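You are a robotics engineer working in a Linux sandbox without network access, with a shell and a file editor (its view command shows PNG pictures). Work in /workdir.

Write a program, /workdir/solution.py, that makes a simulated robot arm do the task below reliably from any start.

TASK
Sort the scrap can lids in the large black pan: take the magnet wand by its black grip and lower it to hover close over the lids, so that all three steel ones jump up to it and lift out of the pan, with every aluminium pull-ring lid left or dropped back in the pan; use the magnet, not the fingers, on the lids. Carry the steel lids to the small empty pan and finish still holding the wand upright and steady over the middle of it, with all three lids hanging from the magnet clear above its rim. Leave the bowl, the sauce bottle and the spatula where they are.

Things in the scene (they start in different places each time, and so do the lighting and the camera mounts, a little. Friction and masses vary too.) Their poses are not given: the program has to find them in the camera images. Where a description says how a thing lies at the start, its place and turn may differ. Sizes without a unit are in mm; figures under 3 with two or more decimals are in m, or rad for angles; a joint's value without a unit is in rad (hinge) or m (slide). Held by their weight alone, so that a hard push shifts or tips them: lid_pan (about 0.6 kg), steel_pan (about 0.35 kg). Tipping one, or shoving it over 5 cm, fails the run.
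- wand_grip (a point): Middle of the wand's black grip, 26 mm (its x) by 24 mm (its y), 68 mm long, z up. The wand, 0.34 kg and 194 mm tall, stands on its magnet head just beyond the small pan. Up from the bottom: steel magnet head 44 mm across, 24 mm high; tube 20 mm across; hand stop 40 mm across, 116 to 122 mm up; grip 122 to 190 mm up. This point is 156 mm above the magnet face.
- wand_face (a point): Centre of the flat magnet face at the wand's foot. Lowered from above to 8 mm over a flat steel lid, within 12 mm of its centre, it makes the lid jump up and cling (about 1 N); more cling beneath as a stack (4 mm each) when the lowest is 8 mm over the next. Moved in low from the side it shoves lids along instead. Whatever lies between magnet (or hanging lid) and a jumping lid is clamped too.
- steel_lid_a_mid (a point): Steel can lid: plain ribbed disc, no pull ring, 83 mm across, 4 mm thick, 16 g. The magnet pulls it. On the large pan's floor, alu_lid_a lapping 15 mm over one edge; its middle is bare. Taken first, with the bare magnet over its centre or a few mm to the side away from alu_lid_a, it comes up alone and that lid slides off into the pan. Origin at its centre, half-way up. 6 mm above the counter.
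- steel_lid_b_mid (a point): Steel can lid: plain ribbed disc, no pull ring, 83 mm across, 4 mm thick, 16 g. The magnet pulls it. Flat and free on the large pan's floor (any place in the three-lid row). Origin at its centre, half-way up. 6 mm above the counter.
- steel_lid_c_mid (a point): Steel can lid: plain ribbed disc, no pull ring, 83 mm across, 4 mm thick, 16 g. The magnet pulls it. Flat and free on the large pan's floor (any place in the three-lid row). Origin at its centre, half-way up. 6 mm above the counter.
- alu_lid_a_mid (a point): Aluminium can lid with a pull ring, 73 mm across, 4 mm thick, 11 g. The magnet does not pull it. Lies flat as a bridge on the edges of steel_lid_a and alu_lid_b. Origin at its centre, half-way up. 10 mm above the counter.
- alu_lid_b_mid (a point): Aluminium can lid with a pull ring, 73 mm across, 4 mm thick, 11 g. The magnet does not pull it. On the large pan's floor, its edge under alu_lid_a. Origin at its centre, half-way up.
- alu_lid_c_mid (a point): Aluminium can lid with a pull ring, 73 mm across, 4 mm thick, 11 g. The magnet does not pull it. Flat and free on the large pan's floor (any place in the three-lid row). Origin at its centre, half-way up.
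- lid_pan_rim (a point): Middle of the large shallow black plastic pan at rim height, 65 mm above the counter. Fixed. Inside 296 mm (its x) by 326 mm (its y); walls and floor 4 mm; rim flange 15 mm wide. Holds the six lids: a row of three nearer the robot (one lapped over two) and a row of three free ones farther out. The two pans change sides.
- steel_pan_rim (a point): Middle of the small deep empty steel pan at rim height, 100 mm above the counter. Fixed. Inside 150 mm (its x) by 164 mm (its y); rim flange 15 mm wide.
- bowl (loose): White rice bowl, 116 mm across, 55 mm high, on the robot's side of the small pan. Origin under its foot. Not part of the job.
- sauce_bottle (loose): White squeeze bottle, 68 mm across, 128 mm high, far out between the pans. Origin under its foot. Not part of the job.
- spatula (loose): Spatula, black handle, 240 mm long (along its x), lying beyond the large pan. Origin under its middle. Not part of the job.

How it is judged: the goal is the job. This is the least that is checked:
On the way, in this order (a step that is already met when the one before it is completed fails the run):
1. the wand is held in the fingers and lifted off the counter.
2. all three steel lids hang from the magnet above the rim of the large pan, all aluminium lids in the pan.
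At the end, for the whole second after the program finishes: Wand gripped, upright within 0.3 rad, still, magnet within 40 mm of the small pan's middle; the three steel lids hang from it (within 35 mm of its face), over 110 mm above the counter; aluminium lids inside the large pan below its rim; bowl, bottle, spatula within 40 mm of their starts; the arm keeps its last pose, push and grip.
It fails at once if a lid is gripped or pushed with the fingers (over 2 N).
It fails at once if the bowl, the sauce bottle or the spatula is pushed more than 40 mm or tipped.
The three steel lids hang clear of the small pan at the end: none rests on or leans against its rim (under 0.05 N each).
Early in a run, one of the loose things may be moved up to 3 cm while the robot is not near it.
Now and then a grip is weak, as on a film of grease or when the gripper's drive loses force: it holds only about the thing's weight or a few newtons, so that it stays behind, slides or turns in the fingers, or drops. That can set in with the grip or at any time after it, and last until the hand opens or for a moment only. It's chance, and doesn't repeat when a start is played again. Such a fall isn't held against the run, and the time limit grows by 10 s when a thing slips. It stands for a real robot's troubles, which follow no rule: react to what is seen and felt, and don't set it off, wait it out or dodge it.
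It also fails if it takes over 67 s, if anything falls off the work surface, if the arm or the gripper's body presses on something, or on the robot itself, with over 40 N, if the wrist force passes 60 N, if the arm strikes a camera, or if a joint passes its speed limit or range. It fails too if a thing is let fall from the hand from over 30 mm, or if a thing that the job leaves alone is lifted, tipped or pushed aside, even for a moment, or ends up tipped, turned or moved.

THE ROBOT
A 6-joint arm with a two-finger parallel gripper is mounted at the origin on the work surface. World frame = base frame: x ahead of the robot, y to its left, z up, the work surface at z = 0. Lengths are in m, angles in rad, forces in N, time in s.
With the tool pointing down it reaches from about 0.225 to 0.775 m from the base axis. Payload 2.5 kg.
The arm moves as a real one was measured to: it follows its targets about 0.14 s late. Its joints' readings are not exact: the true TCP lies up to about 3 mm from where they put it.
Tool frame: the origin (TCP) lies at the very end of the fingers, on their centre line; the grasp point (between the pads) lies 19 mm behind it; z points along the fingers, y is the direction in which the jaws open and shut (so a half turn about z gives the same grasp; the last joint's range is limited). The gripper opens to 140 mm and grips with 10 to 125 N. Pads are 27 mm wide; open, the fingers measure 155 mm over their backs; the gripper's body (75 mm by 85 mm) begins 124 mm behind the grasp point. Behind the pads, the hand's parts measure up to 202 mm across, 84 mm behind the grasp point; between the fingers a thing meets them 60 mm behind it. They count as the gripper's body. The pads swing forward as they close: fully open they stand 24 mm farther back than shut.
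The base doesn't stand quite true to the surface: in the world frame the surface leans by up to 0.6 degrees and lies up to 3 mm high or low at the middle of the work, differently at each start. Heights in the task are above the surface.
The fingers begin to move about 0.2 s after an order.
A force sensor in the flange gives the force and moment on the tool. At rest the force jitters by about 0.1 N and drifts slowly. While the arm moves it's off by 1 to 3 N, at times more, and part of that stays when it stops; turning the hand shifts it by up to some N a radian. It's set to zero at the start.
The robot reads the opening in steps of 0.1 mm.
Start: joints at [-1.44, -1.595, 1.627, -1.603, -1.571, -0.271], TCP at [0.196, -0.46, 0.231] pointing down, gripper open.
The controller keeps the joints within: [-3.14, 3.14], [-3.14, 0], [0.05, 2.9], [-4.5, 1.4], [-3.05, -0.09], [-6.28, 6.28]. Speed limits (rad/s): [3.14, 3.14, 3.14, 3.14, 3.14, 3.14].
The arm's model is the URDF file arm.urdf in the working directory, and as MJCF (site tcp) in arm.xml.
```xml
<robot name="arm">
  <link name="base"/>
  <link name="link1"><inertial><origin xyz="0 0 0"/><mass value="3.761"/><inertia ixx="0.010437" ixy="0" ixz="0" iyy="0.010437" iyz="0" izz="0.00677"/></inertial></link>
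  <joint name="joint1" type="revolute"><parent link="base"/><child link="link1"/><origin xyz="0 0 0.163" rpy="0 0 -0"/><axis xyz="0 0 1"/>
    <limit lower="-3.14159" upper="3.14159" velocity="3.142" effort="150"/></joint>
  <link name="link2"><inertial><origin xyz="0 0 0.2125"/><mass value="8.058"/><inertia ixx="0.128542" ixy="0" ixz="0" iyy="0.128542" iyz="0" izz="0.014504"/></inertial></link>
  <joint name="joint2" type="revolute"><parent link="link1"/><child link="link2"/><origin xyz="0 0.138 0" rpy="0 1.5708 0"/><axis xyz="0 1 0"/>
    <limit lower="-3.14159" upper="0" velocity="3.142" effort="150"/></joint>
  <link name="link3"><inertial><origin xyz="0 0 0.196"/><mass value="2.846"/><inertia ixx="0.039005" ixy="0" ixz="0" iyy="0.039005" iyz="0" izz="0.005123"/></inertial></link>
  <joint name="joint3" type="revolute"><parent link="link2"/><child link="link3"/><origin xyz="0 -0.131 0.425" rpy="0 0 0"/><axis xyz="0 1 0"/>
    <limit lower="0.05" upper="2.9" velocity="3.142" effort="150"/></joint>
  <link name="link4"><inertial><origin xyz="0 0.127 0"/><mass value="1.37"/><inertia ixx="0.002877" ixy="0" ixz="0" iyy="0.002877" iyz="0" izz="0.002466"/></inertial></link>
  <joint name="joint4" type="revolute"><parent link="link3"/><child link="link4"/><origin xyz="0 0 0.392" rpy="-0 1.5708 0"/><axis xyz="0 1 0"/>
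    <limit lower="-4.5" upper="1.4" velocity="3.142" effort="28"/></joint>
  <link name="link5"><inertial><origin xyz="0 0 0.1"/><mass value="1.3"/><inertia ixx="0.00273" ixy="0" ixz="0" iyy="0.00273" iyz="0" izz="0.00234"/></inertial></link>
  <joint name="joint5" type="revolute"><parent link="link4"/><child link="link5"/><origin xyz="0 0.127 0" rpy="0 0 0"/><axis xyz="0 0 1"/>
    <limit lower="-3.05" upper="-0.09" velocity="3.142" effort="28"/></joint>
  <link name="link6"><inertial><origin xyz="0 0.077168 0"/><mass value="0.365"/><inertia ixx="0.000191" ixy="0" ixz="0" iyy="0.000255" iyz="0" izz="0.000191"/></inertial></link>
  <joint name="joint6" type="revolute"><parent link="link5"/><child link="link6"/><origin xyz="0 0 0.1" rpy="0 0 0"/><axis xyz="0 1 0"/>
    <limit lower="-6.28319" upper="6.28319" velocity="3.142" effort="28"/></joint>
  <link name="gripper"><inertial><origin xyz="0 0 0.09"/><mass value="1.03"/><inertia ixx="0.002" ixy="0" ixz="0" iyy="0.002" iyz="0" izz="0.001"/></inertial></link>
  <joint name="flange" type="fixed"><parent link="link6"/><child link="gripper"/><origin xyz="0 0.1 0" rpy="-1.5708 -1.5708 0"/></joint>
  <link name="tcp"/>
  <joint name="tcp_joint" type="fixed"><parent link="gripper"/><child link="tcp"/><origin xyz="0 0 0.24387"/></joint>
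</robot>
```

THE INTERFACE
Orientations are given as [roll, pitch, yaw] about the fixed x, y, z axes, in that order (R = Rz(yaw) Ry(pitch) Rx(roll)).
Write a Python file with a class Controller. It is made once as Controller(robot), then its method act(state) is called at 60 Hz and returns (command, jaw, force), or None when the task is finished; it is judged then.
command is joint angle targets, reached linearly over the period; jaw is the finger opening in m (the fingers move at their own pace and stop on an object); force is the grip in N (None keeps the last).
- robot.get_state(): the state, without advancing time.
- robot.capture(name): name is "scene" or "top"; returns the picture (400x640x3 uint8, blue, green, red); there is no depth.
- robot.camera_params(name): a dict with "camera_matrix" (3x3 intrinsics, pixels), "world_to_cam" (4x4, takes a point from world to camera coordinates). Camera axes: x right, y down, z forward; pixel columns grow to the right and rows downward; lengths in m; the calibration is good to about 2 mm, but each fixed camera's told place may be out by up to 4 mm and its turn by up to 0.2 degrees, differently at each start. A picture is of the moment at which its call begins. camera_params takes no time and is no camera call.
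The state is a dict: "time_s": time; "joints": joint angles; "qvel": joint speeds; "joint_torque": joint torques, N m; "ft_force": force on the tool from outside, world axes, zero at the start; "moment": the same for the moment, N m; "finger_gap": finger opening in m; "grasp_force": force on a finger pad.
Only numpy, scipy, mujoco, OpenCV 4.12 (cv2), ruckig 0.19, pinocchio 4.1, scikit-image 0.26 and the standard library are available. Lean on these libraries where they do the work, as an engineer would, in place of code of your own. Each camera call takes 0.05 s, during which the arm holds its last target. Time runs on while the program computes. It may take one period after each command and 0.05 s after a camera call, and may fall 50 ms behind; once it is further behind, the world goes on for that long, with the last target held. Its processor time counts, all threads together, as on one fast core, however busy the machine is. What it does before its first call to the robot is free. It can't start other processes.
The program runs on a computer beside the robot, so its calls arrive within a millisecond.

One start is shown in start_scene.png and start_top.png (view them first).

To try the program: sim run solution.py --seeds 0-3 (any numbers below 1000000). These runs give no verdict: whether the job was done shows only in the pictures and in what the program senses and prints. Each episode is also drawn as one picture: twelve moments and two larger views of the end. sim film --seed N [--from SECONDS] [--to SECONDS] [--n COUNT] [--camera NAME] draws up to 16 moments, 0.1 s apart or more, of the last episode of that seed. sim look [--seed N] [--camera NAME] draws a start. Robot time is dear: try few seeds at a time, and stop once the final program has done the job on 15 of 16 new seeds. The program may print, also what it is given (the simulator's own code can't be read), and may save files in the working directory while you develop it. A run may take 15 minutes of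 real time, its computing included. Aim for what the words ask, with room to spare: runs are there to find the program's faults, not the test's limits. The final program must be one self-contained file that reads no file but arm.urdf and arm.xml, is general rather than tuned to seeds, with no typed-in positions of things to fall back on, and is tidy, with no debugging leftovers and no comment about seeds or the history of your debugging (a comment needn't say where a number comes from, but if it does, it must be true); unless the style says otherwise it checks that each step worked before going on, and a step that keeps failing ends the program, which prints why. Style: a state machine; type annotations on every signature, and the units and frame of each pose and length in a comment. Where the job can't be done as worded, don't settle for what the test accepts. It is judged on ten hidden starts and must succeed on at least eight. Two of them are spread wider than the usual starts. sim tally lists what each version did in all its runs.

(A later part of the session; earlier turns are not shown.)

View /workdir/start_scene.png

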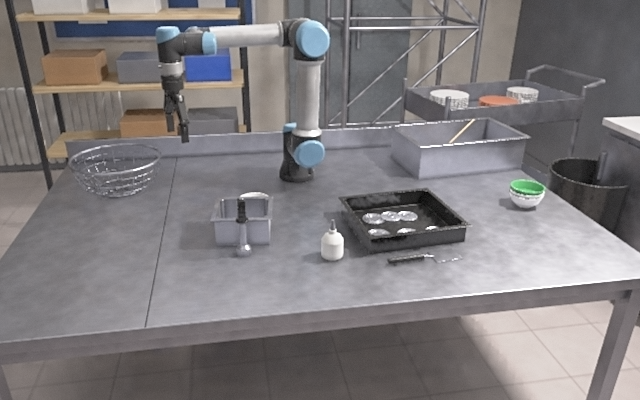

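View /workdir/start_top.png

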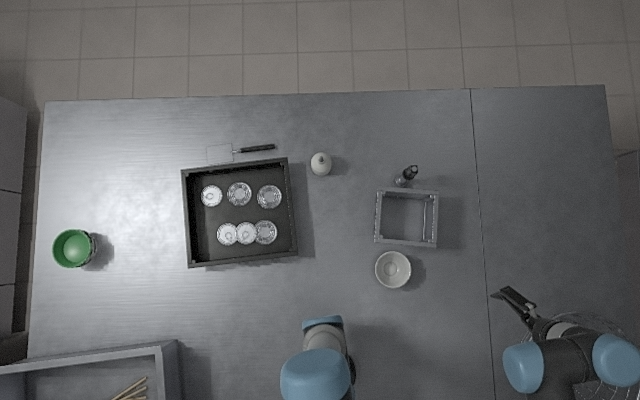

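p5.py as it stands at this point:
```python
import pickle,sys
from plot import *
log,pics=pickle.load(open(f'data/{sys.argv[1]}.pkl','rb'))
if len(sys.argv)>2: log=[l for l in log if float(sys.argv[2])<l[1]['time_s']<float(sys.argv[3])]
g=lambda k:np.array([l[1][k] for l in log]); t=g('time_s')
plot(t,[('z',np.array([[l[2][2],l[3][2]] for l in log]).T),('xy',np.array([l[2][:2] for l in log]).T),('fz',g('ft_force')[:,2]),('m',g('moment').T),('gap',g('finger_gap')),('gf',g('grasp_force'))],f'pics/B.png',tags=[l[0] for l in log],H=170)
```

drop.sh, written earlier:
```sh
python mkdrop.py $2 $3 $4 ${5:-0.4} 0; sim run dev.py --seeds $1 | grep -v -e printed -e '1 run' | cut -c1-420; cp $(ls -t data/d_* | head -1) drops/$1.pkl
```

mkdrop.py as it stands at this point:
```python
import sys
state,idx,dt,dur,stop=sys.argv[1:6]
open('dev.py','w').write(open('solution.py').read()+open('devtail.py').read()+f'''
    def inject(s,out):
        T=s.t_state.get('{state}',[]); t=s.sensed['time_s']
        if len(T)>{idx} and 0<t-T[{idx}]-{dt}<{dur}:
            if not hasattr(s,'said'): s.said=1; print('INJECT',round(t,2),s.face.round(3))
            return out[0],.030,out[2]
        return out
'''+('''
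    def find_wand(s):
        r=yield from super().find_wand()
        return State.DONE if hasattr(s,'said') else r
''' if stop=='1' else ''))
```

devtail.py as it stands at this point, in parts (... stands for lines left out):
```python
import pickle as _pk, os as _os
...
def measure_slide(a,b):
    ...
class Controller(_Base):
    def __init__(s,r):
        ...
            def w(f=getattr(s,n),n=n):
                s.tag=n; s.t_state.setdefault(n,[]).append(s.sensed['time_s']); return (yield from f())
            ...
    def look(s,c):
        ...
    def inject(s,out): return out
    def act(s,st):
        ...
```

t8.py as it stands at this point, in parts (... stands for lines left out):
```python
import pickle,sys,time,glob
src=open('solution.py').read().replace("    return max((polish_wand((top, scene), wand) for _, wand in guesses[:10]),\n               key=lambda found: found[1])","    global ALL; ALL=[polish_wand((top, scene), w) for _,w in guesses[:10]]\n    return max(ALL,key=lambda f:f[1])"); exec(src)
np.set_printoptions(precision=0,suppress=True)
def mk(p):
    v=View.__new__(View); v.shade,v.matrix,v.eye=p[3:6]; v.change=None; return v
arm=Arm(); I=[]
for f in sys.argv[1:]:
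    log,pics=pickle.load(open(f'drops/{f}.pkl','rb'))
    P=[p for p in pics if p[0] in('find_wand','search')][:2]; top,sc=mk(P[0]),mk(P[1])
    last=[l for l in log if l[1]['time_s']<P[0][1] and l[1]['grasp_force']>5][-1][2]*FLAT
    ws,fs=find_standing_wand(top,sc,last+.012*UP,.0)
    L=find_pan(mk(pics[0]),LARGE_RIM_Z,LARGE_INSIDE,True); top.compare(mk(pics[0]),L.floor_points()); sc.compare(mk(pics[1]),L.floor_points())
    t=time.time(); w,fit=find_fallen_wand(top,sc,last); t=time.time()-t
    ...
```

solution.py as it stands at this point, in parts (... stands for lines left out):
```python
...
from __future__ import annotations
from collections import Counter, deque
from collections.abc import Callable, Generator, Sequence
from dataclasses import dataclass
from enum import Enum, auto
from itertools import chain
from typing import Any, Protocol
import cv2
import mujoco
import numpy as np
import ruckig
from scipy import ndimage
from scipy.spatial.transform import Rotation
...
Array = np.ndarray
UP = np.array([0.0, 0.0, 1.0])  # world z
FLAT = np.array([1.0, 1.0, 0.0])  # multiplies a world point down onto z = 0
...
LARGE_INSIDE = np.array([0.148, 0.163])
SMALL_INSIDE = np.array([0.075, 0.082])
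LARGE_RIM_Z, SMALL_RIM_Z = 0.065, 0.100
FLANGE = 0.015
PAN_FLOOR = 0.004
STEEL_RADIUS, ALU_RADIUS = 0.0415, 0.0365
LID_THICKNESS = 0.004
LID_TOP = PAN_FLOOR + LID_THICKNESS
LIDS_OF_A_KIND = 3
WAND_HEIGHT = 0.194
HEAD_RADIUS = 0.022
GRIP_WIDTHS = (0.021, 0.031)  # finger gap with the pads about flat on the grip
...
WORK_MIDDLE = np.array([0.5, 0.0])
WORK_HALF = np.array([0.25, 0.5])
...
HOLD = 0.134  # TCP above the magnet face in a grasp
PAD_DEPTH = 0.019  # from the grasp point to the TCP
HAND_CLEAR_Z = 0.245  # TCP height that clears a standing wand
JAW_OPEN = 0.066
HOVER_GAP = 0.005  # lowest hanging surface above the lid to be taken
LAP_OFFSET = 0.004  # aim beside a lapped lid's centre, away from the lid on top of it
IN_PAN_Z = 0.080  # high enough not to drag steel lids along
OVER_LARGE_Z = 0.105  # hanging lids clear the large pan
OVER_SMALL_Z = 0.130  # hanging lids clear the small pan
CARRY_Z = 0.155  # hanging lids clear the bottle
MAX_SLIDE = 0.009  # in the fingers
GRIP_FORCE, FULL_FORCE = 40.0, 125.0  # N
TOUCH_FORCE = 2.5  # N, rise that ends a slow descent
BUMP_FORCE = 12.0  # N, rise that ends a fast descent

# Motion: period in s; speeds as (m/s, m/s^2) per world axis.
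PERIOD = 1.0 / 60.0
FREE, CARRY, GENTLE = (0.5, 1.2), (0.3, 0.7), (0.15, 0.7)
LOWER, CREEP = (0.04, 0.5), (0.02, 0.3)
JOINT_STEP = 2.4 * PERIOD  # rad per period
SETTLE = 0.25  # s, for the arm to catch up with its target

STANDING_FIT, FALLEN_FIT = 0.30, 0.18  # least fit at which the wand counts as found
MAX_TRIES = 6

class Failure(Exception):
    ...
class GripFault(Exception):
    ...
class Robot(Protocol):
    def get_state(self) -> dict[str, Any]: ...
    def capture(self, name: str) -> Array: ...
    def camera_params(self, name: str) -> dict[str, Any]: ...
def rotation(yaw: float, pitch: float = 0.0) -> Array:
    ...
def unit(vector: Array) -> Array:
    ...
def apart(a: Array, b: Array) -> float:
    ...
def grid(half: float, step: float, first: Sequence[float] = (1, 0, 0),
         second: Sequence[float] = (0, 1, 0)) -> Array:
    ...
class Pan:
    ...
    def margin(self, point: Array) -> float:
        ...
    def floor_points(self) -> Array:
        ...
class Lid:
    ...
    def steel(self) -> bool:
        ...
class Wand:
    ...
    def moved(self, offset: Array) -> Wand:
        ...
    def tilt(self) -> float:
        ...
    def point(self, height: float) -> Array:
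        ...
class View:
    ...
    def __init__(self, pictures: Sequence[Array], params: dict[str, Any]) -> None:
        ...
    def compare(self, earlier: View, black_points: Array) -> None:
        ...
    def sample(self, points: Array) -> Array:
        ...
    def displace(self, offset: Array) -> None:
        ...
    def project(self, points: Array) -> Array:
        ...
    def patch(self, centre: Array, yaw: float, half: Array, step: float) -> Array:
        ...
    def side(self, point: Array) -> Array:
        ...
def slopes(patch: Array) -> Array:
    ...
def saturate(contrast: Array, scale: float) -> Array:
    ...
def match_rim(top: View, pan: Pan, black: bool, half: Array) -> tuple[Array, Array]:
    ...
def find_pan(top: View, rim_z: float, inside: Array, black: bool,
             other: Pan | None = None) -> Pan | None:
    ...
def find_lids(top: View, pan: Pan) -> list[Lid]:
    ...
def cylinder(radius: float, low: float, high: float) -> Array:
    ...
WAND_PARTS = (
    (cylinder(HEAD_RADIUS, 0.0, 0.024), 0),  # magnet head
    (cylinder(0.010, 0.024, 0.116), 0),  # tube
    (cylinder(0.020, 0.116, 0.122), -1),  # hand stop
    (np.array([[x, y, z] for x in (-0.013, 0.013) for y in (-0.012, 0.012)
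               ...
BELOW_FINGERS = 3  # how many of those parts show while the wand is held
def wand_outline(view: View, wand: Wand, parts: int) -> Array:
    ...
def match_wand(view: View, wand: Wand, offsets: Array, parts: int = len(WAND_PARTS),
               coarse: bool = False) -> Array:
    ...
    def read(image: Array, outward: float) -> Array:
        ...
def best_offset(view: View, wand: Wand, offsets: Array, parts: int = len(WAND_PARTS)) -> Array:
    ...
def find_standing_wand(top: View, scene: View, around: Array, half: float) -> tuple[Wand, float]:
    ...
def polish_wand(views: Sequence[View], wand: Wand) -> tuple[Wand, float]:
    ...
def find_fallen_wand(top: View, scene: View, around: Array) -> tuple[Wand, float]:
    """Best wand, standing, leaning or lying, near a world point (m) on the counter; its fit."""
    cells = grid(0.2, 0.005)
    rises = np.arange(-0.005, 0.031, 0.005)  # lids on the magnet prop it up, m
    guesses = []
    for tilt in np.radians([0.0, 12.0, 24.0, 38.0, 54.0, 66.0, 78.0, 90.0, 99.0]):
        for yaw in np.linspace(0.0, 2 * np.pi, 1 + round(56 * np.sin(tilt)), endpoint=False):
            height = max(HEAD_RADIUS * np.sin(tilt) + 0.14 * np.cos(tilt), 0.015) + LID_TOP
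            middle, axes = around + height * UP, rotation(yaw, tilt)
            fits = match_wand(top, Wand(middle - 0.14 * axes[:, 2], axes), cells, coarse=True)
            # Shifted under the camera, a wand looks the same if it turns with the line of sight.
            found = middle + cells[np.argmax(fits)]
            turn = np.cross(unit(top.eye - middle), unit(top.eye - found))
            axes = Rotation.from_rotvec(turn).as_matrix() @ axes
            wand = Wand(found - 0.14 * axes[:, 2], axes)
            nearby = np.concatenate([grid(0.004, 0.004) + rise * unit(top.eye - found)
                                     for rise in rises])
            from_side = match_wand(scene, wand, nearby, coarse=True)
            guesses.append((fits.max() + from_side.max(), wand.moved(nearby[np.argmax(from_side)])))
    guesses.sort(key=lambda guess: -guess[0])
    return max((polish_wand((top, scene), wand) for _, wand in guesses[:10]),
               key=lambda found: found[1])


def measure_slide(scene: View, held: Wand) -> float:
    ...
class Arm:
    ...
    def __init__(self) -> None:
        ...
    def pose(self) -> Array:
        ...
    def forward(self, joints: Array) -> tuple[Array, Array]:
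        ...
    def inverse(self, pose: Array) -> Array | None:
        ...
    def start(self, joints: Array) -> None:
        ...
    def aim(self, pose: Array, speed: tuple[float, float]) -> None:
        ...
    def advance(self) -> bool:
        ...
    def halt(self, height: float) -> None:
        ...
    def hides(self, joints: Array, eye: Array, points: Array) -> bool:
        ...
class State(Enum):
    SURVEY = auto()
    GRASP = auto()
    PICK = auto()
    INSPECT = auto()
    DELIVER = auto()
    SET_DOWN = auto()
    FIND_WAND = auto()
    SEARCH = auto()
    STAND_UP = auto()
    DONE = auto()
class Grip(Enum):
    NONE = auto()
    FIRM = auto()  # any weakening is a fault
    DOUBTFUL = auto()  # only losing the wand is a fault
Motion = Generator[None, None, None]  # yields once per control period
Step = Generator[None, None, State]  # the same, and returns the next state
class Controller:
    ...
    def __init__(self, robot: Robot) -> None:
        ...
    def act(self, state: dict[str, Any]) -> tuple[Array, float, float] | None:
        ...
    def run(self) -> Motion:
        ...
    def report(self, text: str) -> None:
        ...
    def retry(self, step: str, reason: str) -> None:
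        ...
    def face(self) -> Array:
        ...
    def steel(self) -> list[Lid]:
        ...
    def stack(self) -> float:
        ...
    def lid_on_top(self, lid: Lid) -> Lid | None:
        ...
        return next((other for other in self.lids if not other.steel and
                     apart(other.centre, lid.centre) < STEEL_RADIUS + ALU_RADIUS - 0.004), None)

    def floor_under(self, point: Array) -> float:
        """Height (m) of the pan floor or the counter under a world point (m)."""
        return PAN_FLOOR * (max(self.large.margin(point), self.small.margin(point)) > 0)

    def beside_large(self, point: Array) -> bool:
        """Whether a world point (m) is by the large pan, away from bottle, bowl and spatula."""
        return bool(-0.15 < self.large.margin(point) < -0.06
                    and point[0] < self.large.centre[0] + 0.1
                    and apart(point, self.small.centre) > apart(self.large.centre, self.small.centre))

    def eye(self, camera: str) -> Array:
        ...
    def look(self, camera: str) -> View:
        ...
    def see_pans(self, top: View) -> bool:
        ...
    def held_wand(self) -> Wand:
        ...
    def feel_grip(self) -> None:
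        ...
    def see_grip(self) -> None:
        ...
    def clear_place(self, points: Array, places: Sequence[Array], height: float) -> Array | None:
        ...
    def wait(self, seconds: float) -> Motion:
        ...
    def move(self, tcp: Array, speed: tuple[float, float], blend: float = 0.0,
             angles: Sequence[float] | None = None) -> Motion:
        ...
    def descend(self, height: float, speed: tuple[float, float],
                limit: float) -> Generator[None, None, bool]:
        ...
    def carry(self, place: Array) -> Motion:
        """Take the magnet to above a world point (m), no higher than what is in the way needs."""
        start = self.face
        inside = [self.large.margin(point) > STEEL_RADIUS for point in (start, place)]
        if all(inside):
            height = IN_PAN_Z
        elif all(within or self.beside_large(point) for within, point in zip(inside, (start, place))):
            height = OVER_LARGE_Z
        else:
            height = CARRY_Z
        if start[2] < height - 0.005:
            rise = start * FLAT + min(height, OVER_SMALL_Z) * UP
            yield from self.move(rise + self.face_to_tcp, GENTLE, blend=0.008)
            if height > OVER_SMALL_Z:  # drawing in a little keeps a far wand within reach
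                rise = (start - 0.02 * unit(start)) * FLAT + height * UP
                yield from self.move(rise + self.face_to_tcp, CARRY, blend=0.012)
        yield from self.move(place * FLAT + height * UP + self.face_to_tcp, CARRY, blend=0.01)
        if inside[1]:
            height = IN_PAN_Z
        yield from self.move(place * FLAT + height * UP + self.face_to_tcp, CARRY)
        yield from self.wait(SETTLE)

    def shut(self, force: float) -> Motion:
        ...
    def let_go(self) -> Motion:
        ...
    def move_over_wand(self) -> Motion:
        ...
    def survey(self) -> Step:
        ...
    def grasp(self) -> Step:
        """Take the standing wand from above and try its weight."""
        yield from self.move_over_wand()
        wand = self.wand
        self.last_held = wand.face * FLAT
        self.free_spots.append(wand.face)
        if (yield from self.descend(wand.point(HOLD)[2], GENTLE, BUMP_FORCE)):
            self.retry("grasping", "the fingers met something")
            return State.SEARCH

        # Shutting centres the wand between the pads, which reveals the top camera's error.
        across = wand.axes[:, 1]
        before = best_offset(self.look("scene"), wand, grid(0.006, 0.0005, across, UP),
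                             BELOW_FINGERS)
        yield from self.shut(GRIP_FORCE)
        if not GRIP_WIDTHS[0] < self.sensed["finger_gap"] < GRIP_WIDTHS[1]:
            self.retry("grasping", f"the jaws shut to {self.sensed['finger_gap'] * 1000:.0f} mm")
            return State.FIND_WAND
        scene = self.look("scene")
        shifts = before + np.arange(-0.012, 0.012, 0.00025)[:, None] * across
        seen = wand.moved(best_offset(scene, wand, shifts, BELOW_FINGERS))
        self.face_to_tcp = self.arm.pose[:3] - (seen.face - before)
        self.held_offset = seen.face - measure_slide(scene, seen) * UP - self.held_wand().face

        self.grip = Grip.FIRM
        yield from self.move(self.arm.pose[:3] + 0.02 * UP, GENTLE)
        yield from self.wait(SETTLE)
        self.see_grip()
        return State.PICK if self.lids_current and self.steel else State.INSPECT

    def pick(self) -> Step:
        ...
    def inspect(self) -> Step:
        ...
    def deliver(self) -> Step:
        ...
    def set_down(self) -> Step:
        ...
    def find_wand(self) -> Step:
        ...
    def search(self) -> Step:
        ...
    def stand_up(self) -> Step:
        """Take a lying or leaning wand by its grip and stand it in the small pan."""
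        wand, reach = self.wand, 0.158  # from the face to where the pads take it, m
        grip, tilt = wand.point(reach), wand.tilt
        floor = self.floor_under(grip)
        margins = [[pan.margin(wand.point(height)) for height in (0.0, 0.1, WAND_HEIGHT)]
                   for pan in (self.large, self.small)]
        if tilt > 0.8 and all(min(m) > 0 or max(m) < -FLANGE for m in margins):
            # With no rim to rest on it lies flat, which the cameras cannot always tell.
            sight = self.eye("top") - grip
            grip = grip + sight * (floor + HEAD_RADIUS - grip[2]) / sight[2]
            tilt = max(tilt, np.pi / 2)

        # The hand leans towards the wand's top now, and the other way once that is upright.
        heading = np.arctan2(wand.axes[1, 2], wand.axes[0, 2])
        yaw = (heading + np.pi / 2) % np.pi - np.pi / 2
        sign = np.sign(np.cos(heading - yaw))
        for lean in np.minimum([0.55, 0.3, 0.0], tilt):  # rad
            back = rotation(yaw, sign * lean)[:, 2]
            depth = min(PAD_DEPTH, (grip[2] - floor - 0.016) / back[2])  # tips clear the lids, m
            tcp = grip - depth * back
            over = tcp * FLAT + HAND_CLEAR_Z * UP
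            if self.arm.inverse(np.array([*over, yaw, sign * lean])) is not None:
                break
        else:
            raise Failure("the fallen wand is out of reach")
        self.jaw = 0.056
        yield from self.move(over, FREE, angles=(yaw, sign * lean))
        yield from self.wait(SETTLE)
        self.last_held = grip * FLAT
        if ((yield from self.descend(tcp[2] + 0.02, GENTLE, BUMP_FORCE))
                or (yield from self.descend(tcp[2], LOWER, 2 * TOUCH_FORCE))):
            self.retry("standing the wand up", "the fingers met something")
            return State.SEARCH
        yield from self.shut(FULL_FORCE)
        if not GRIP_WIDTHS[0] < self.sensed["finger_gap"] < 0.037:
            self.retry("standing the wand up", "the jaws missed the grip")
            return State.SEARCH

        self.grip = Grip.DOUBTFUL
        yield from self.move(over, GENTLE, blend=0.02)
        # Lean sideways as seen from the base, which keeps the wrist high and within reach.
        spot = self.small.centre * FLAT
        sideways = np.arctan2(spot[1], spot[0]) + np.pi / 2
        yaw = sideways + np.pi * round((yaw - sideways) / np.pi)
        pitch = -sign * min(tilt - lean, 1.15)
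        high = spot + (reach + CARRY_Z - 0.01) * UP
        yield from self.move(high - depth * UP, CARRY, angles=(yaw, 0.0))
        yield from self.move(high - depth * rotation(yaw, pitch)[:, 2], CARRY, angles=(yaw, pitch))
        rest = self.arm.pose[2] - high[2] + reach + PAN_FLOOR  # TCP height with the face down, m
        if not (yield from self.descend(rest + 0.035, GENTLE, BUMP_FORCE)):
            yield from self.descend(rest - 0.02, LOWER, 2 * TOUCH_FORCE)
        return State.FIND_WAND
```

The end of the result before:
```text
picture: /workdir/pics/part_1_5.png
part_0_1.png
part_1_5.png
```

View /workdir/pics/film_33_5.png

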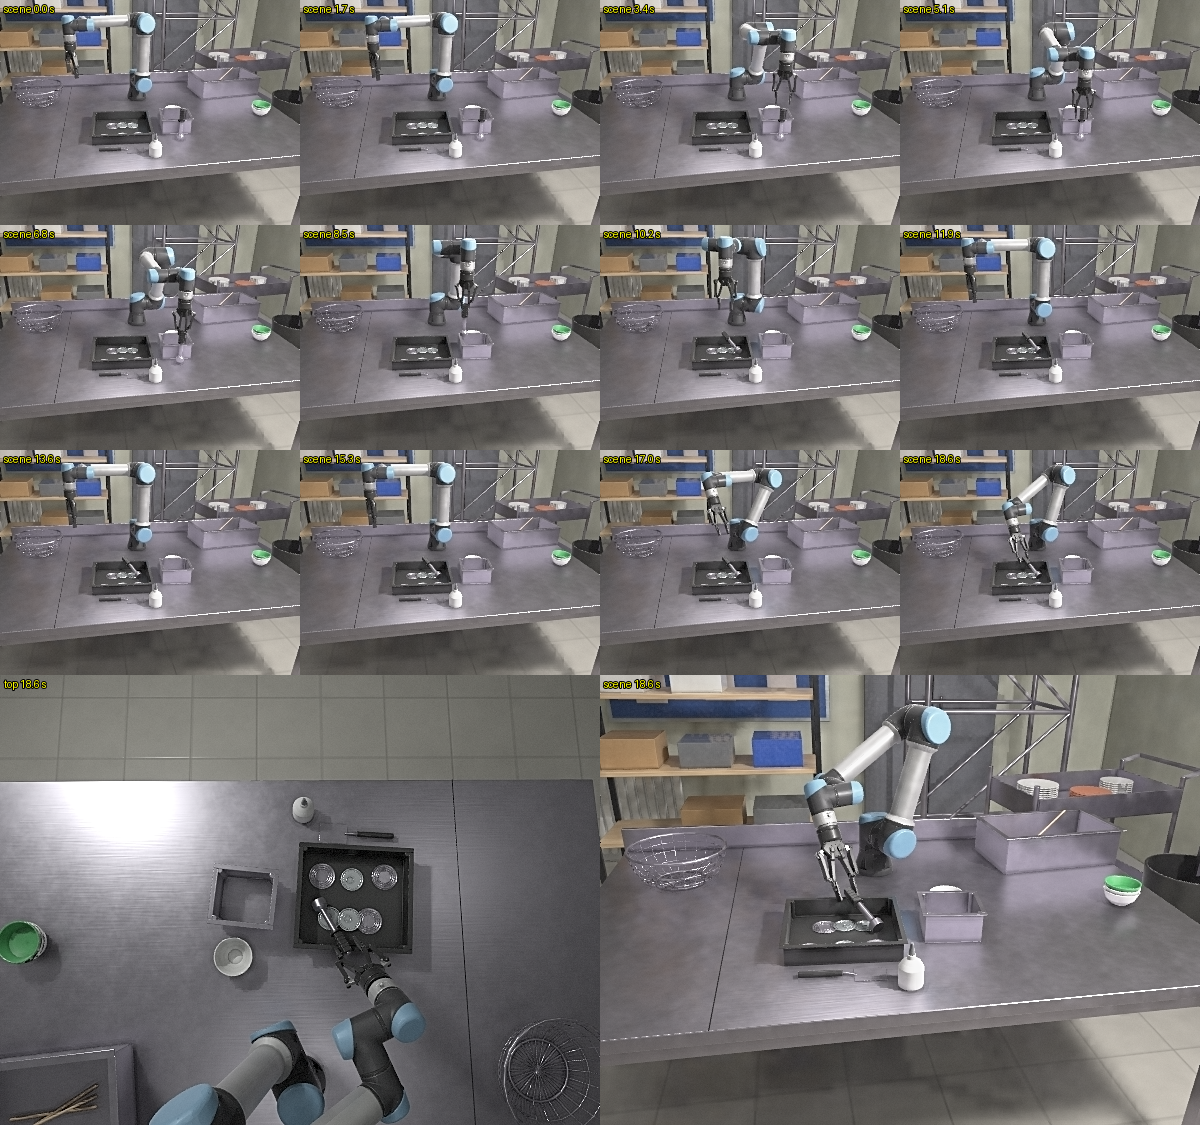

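```bash
cd /workdir; python - <<'E'
s=open('solution.py').read()
s=s.replace("    cells = grid(0.2, 0.005)\n","    cells = grid(0.27, 0.006)\n")
s=s.replace("LOWER, CREEP = (0.04, 0.5), (0.02, 0.3)","PROBE, LOWER, CREEP = (0.07, 0.7), (0.04, 0.5), (0.02, 0.3)")
s=s.replace("self.descend(wand.point(HOLD)[2], GENTLE, BUMP_FORCE)","self.descend(wand.point(HOLD)[2], PROBE, BUMP_FORCE)")
s=s.replace("over = tcp * FLAT + HAND_CLEAR_Z * UP","over = tcp + 0.13 * UP")
s=s.replace('''        yield from self.move(over, FREE, angles=(yaw, sign * lean))
''','''        drawn_in = over * FLAT * min(1.0, 0.6 / np.linalg.norm(over[:2])) + HAND_CLEAR_Z * UP
        yield from self.move(drawn_in, FREE, blend=0.02, angles=(yaw, sign * lean))
        yield from self.move(over, CARRY, angles=(yaw, sign * lean))
''')
s=s.replace('''        if ((yield from self.descend(tcp[2] + 0.02, GENTLE, BUMP_FORCE))
                or (yield from self.descend(tcp[2], LOWER, 2 * TOUCH_FORCE))):
''','''        if (yield from self.descend(tcp[2], PROBE, 2 * TOUCH_FORCE)):
''')
s=s.replace('''        yield from self.move(over, GENTLE, blend=0.02)
''','''        yield from self.move(over, GENTLE, blend=0.02)
        yield from self.move(drawn_in, CARRY, blend=0.03)
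''').replace("min(tilt - lean, 1.15)","min(tilt - lean, 1.3)")
open('solution.py','w').write(s)
s=open('devtail.py').read()
s=s.replace("s.tag=n; s.t_state","s.tag=n; n=='stand_up' and _pk.dump((s.log,s.pics),open('data/d_last.pkl','wb')); s.t_state")
open('devtail.py','w').write(s)
E
bash drop.sh 36 pick 0 1.2; bash drop.sh 5 pick 0 1.9
```

```text
seed 36: ran (24.1 s, 5.53 s of it while the program computed)
  peaks (forces smoothed over 0.04 s; joint_speed as a share of its limit): {'wrist_N': 5.2, 'joint_speed': 0.34}
      6.7 s  holding the wand: it has slid 20 mm in the fingers
    INJECT 15.28 [ 0.526 -0.385  0.146]
     15.5 s  holding the wand: the grip has gone weak
     15.9 s  holding the wand: it has left the fingers
     22.7 s  the wand is 92 degrees from upright
     22.7 s  stopped in STAND_UP: the fallen wand is out of reach
    d_486_114 survey@0.0 grasp@2.8 set_down@6.6 find_wand@7.2 grasp@9.3 pick@14.1 set_down@15.5 set_down@15.9 search@16.3 stand_up@18.2
    slips [1, 20, 0, 0] f2t [  1.   2. 134.] gap 0.005 scene [-0.7 10.   1. ]
seed 36 drawn, picture: /workdir/pics/film_34_36.png
seed 5: stopped at 32.17 s: the force at the wrist passed 60 N (32.17 s, 9.04 s of it while the program computed)
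  peaks (forces smoothed over 0.04 s; joint_speed as a share of its limit): {'wrist_N': 63.29, 'joint_speed': 0.47}
    INJECT 9.1 [0.585 0.01  0.155]
      9.3 s  holding the wand: the grip has gone weak
      9.8 s  holding the wand: it has left the fingers
     15.9 s  the wand is 70 degrees from upright
     20.5 s  standing the wand up: the fingers met something
     28.0 s  the wand is 97 degrees from upright
seed 5 drawn, picture: /workdir/pics/film_35_5.png
```

```bash
cd /workdir; cp data/d_last.pkl drops/5b.pkl; cat > t9.py <<'E'
s=open('t8.py').read()
s=s.replace("for f in sys.argv[1:]:","for f,k in [a.split(':') for a in sys.argv[1:]]:").replace("if p[0] in('find_wand','search')][:2]","if p[0]=='search'][2*int(k):]").replace("    top.compare","    top.compare")
exec(s)
E
python t9.py 5b:0 5b:1 36:0; python p5.py d_last 14 30
```

View /workdir/pics/D.png

View /workdir/pics/B.png

```text
5b [580.  -3.   0.] [536. -74.  25.] tilt 71 0.26 2.9 | 0.25* 0.24 0.26* 0.23* 0.25* 0.25* 0.25* 0.26* 0.24* 0.25* | standing [607. -15.  12.] 0.09
5b [ 410. -133.    0.] [542. -70.  29.] tilt 96 0.27 3.0 | 0.26* 0.24* 0.23* 0.26* 0.26* 0.22* 0.22* 0.26* 0.26* 0.27* | standing [ 416. -109.   12.] 0.23
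36 [ 524. -381.    0.] [ 598. -423.   22.] tilt 92 0.31 3.0 | 0.30* 0.30* 0.30* 0.30* 0.30* 0.30* 0.30* 0.31* 0.19 0.31* | standing [ 541. -353.   12.] 0.12
```

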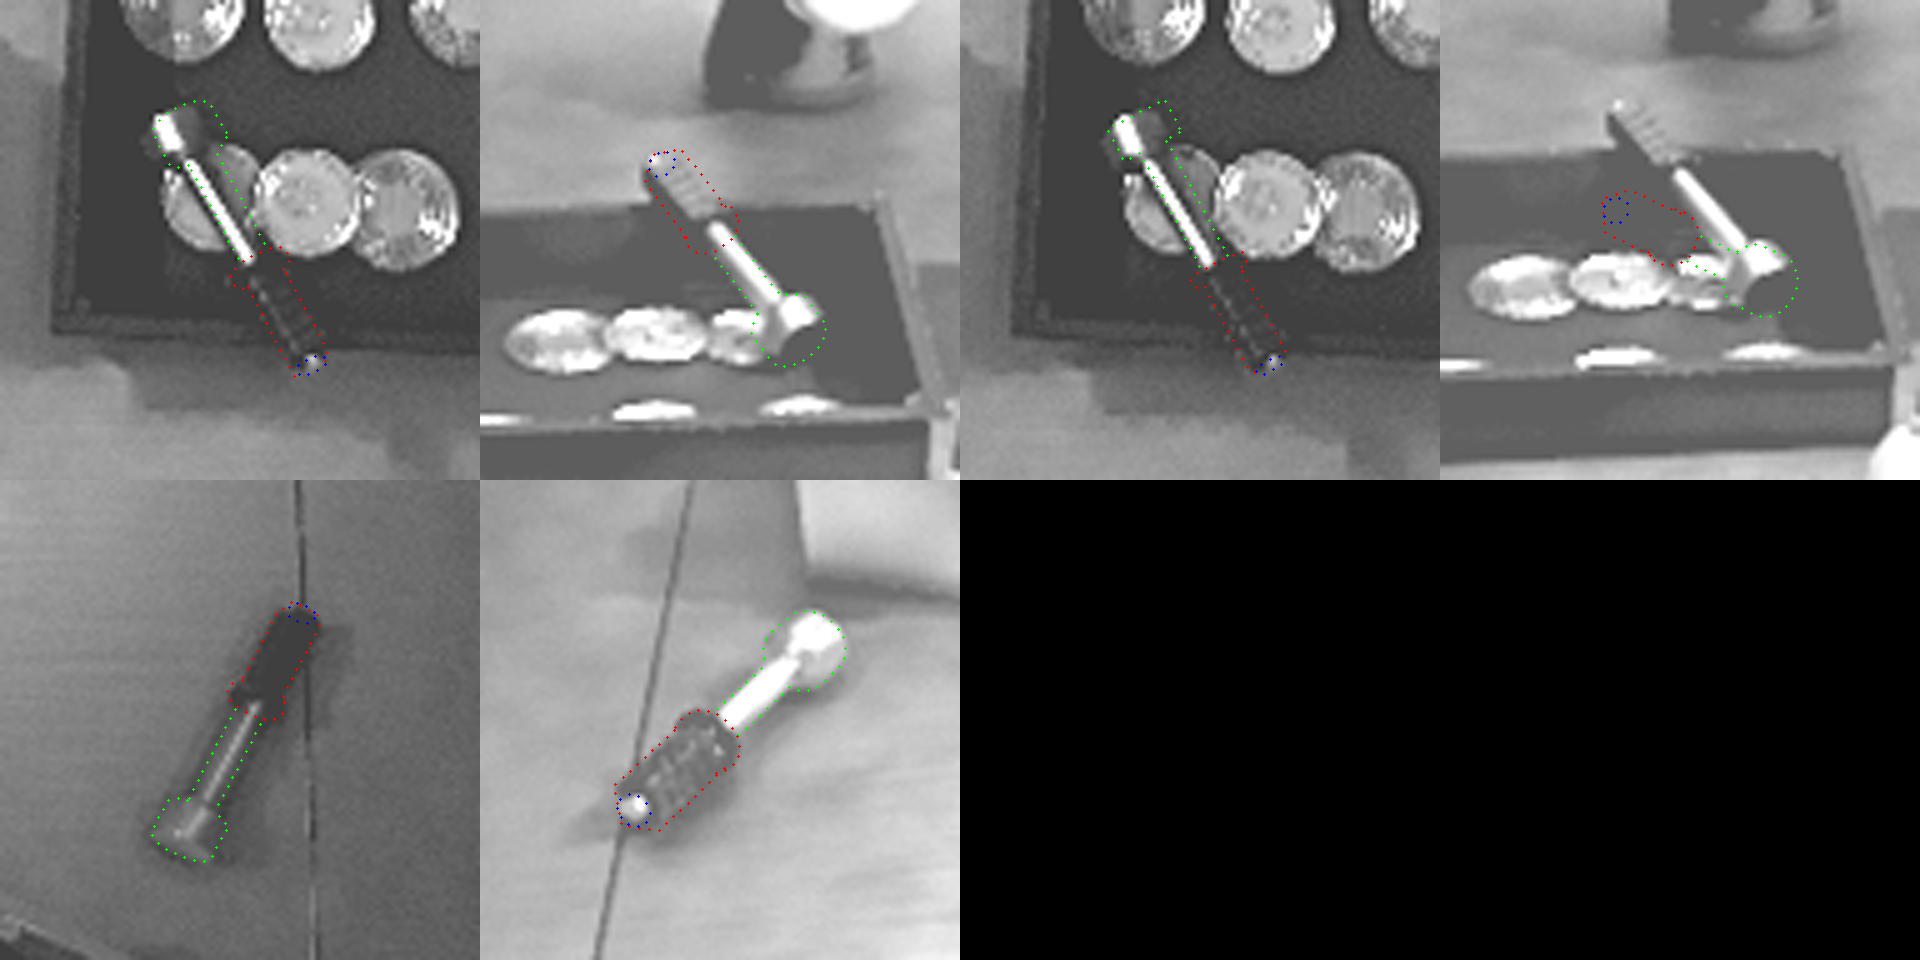

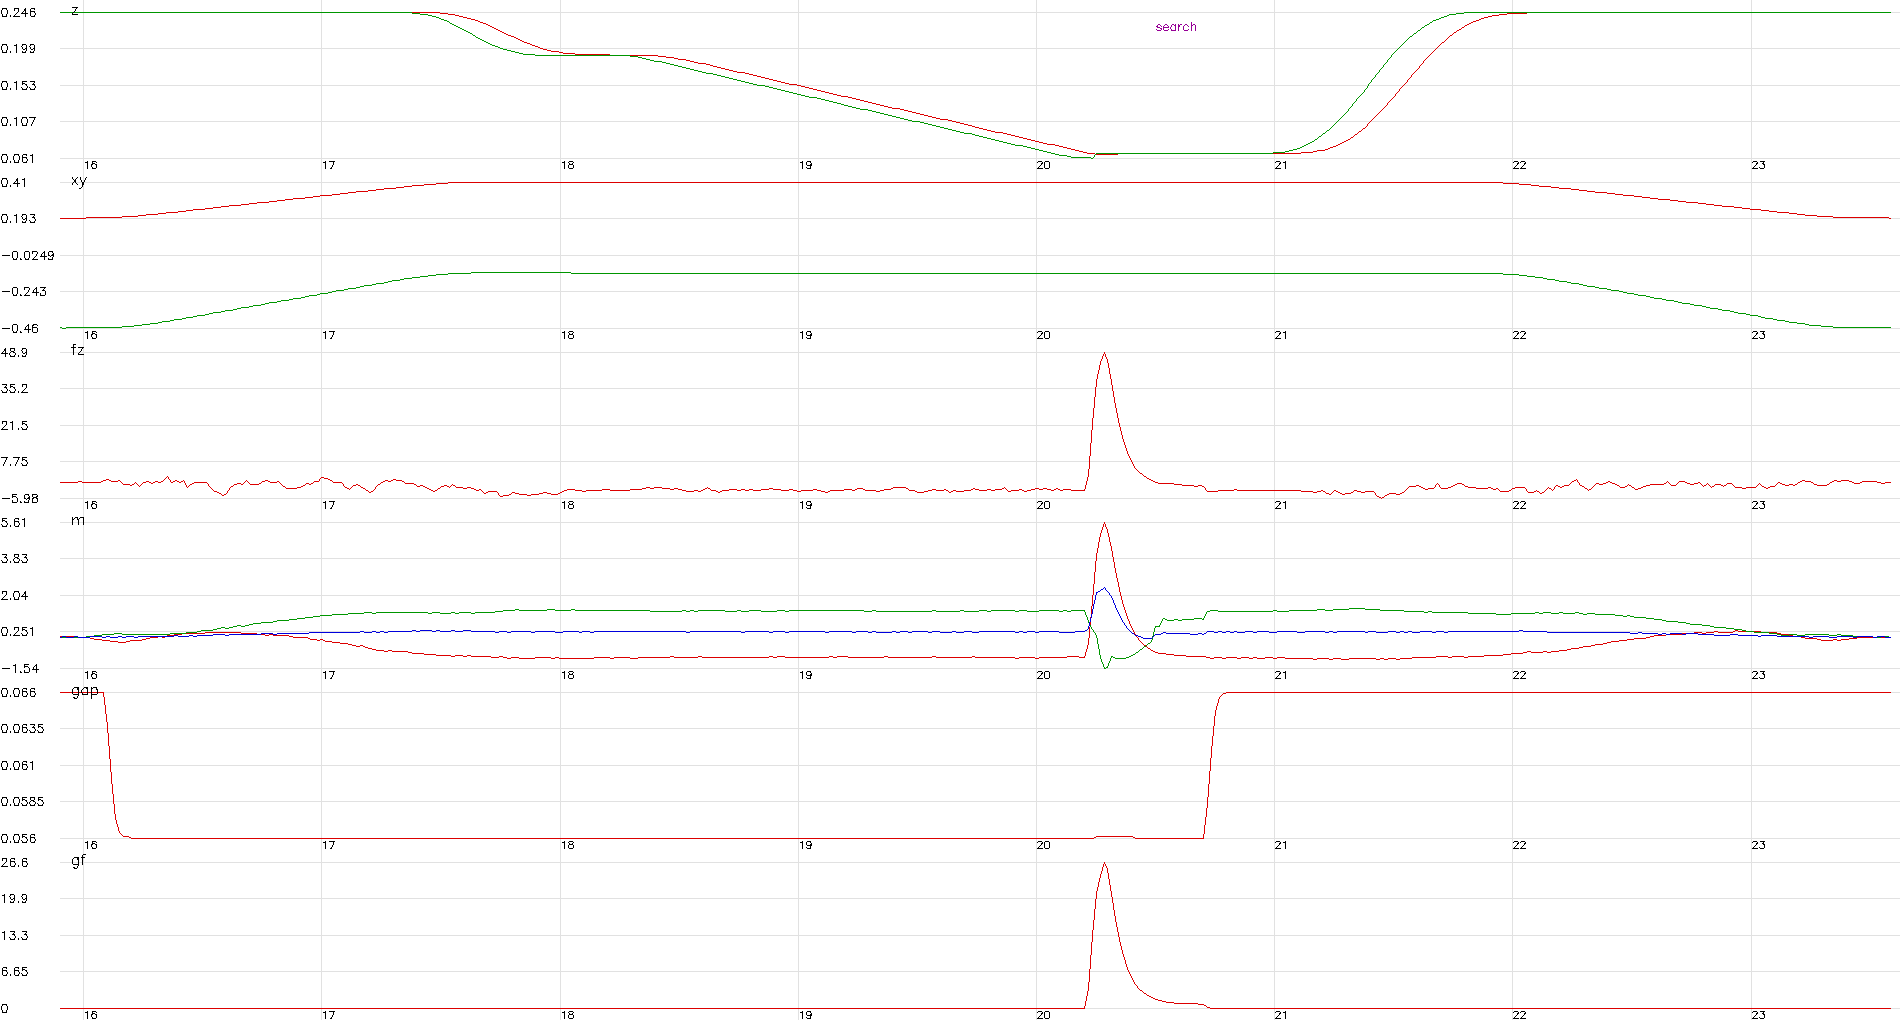

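```bash
cd /workdir; python - <<'E'
s=open('solution.py').read()
a=s.index("        grip, tilt = wand.point(reach), wand.tilt"); b=s.index("        # The hand leans towards")
s=s[:a]+'''        grip = wand.point(reach)
        if wand.tilt > 0.8:
            grip = self.resting_place(wand.face, grip)
        tilt = np.arccos(unit(grip - wand.face)[2])
        lowest = max(self.floor_under(grip) + 0.016, self.rim_near(grip, 0.03) + 0.01)  # TCP, m

'''+s[b:]
s=s.replace("(grip[2] - floor - 0.016) / back[2])  # tips clear the lids, m","(grip[2] - lowest) / back[2])  # m")
s=s.replace('''        if (yield from self.descend(tcp[2], PROBE, 2 * TOUCH_FORCE)):
''','''        if not (yield from self.descend(max(tcp[2] + 0.02, SMALL_RIM_Z), PROBE, 2 * TOUCH_FORCE)):
            yield from self.descend(tcp[2], LOWER, 2 * TOUCH_FORCE)
        if self.arm.pose[2] > tcp[2] + 0.01:
''')
s=s.replace('''    def beside_large(''','''    def rim_near(self, point: Array, distance: float) -> float:
        """Height (m) of a rim within `distance` m of a world point (m) seen from above, or 0."""
        return max(pan.centre[2] * (-FLANGE - distance < pan.margin(point) < distance)
                   for pan in (self.large, self.small))

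    def resting_place(self, face: Array, grip: Array) -> Array:
        """Where the grip of a toppled wand rests: on a floor or a rim (world points, m).

        The top camera fixes its line of sight well, but the cameras may misjudge its height.
        """
        sight = self.eye("top") - grip
        for height in np.arange(self.floor_under(grip) + HEAD_RADIUS, HOLD, 0.002):
            resting = grip + sight * (height - grip[2]) / sight[2]
            shaft = face + np.linspace(0.25, 1.2, 30)[:, None] * (resting - face)
            if all(point[2] > self.rim_near(point, 0.0) + 0.012 for point in shaft):
                return resting
        return grip

    def beside_large(''')
s=s.replace('''            if height > OVER_SMALL_Z:  # drawing in a little keeps a far wand within reach
                rise = (start - 0.02 * unit(start)) * FLAT + height * UP
''','''            if height > OVER_SMALL_Z:
                rise = drawn_in(start, 0.74) + height * UP
''')
s=s.replace('''        drawn_in = over * FLAT * min(1.0, 0.6 / np.linalg.norm(over[:2])) + HAND_CLEAR_Z * UP
''','''        clear = drawn_in(over, 0.6) + HAND_CLEAR_Z * UP
''').replace("self.move(drawn_in,","self.move(clear,")
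s=s.replace('''def grid(''','''def drawn_in(point: Array, radius: float) -> Array:
    """The place on the counter under a world point, brought within `radius` of the base (m)."""
    return point * FLAT * min(1.0, radius / np.linalg.norm(point[:2]))


def grid(''')
s=s.replace("(0.07, 0.7)","(0.06, 0.7)")
open('solution.py','w').write(s)
E
bash drop.sh 5 pick 0 1.9; bash drop.sh 11 inspect 0 0.7
```

```text
seed 5: stopped at 87.00 s: out of time (87.0 s, 25.92 s of it while the program computed)
  peaks (forces smoothed over 0.04 s; joint_speed as a share of its limit): {'wrist_N': 6.94, 'joint_speed': 0.47}
    INJECT 9.37 [0.599 0.013 0.155]
      9.6 s  holding the wand: the grip has gone weak
     10.0 s  holding the wand: it has left the fingers
     16.5 s  the wand is 91 degrees from upright
     22.5 s  standing the wand up: the fingers met something
     31.1 s  the wand is 104 degrees from upright
     37.8 s  holding the wand: it has left the fingers
     45.5 s  the wand is 97 degrees from upright
     52.5 s  holding the wand: it has left the fingers
     60.0 s  the wand is 97 degrees from upright
     66.4 s  standing the wand up: the jaws missed the grip
     73.2 s  the wand is 96 degrees from upright
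     79.6 s  standing the wand up: the jaws missed the grip
     86.9 s  the wand is 98 degrees from upright
seed 5 drawn, picture: /workdir/pics/film_36_5.png
seed 11: ran (24.07 s, 5.01 s of it while the program computed)
  peaks (forces smoothed over 0.04 s; joint_speed as a share of its limit): {'wrist_N': 4.62, 'joint_speed': 0.65}
    INJECT 14.54 [0.381 0.203 0.105]
     14.8 s  holding the wand: the grip has gone weak
     15.2 s  holding the wand: it has left the fingers
     22.7 s  the wand is 94 degrees from upright
     22.7 s  stopped in STAND_UP: the fallen wand is out of reach
    d_491_119 survey@0.0 grasp@2.7 pick@6.7 inspect@13.8 set_down@14.8 set_down@15.2 search@15.9 stand_up@18.5
    slips [1, 0, -2] f2t [ -0.1  -0.2 134. ] gap 0.005 scene [ 0.2 -5.  -0.5]
seed 11 drawn, picture: /workdir/pics/film_37_11.png
```

```bash
cd /workdir; python t9.py 11:0; sim film --seed 5 --from 20 --to 40 --n 16
```

View /workdir/pics/film_36_5.png

View /workdir/pics/film_37_11.png

View /workdir/pics/part_2_5.png

```text
11 [367. 204.   0.] [269. 275.  40.] tilt 94 0.28 2.8 | 0.27* 0.27* 0.16 0.28* 0.27* 0.20 0.26* 0.27* 0.22 0.15 | standing [381. 232.  12.] 0.15
picture: /workdir/pics/part_2_5.png
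```

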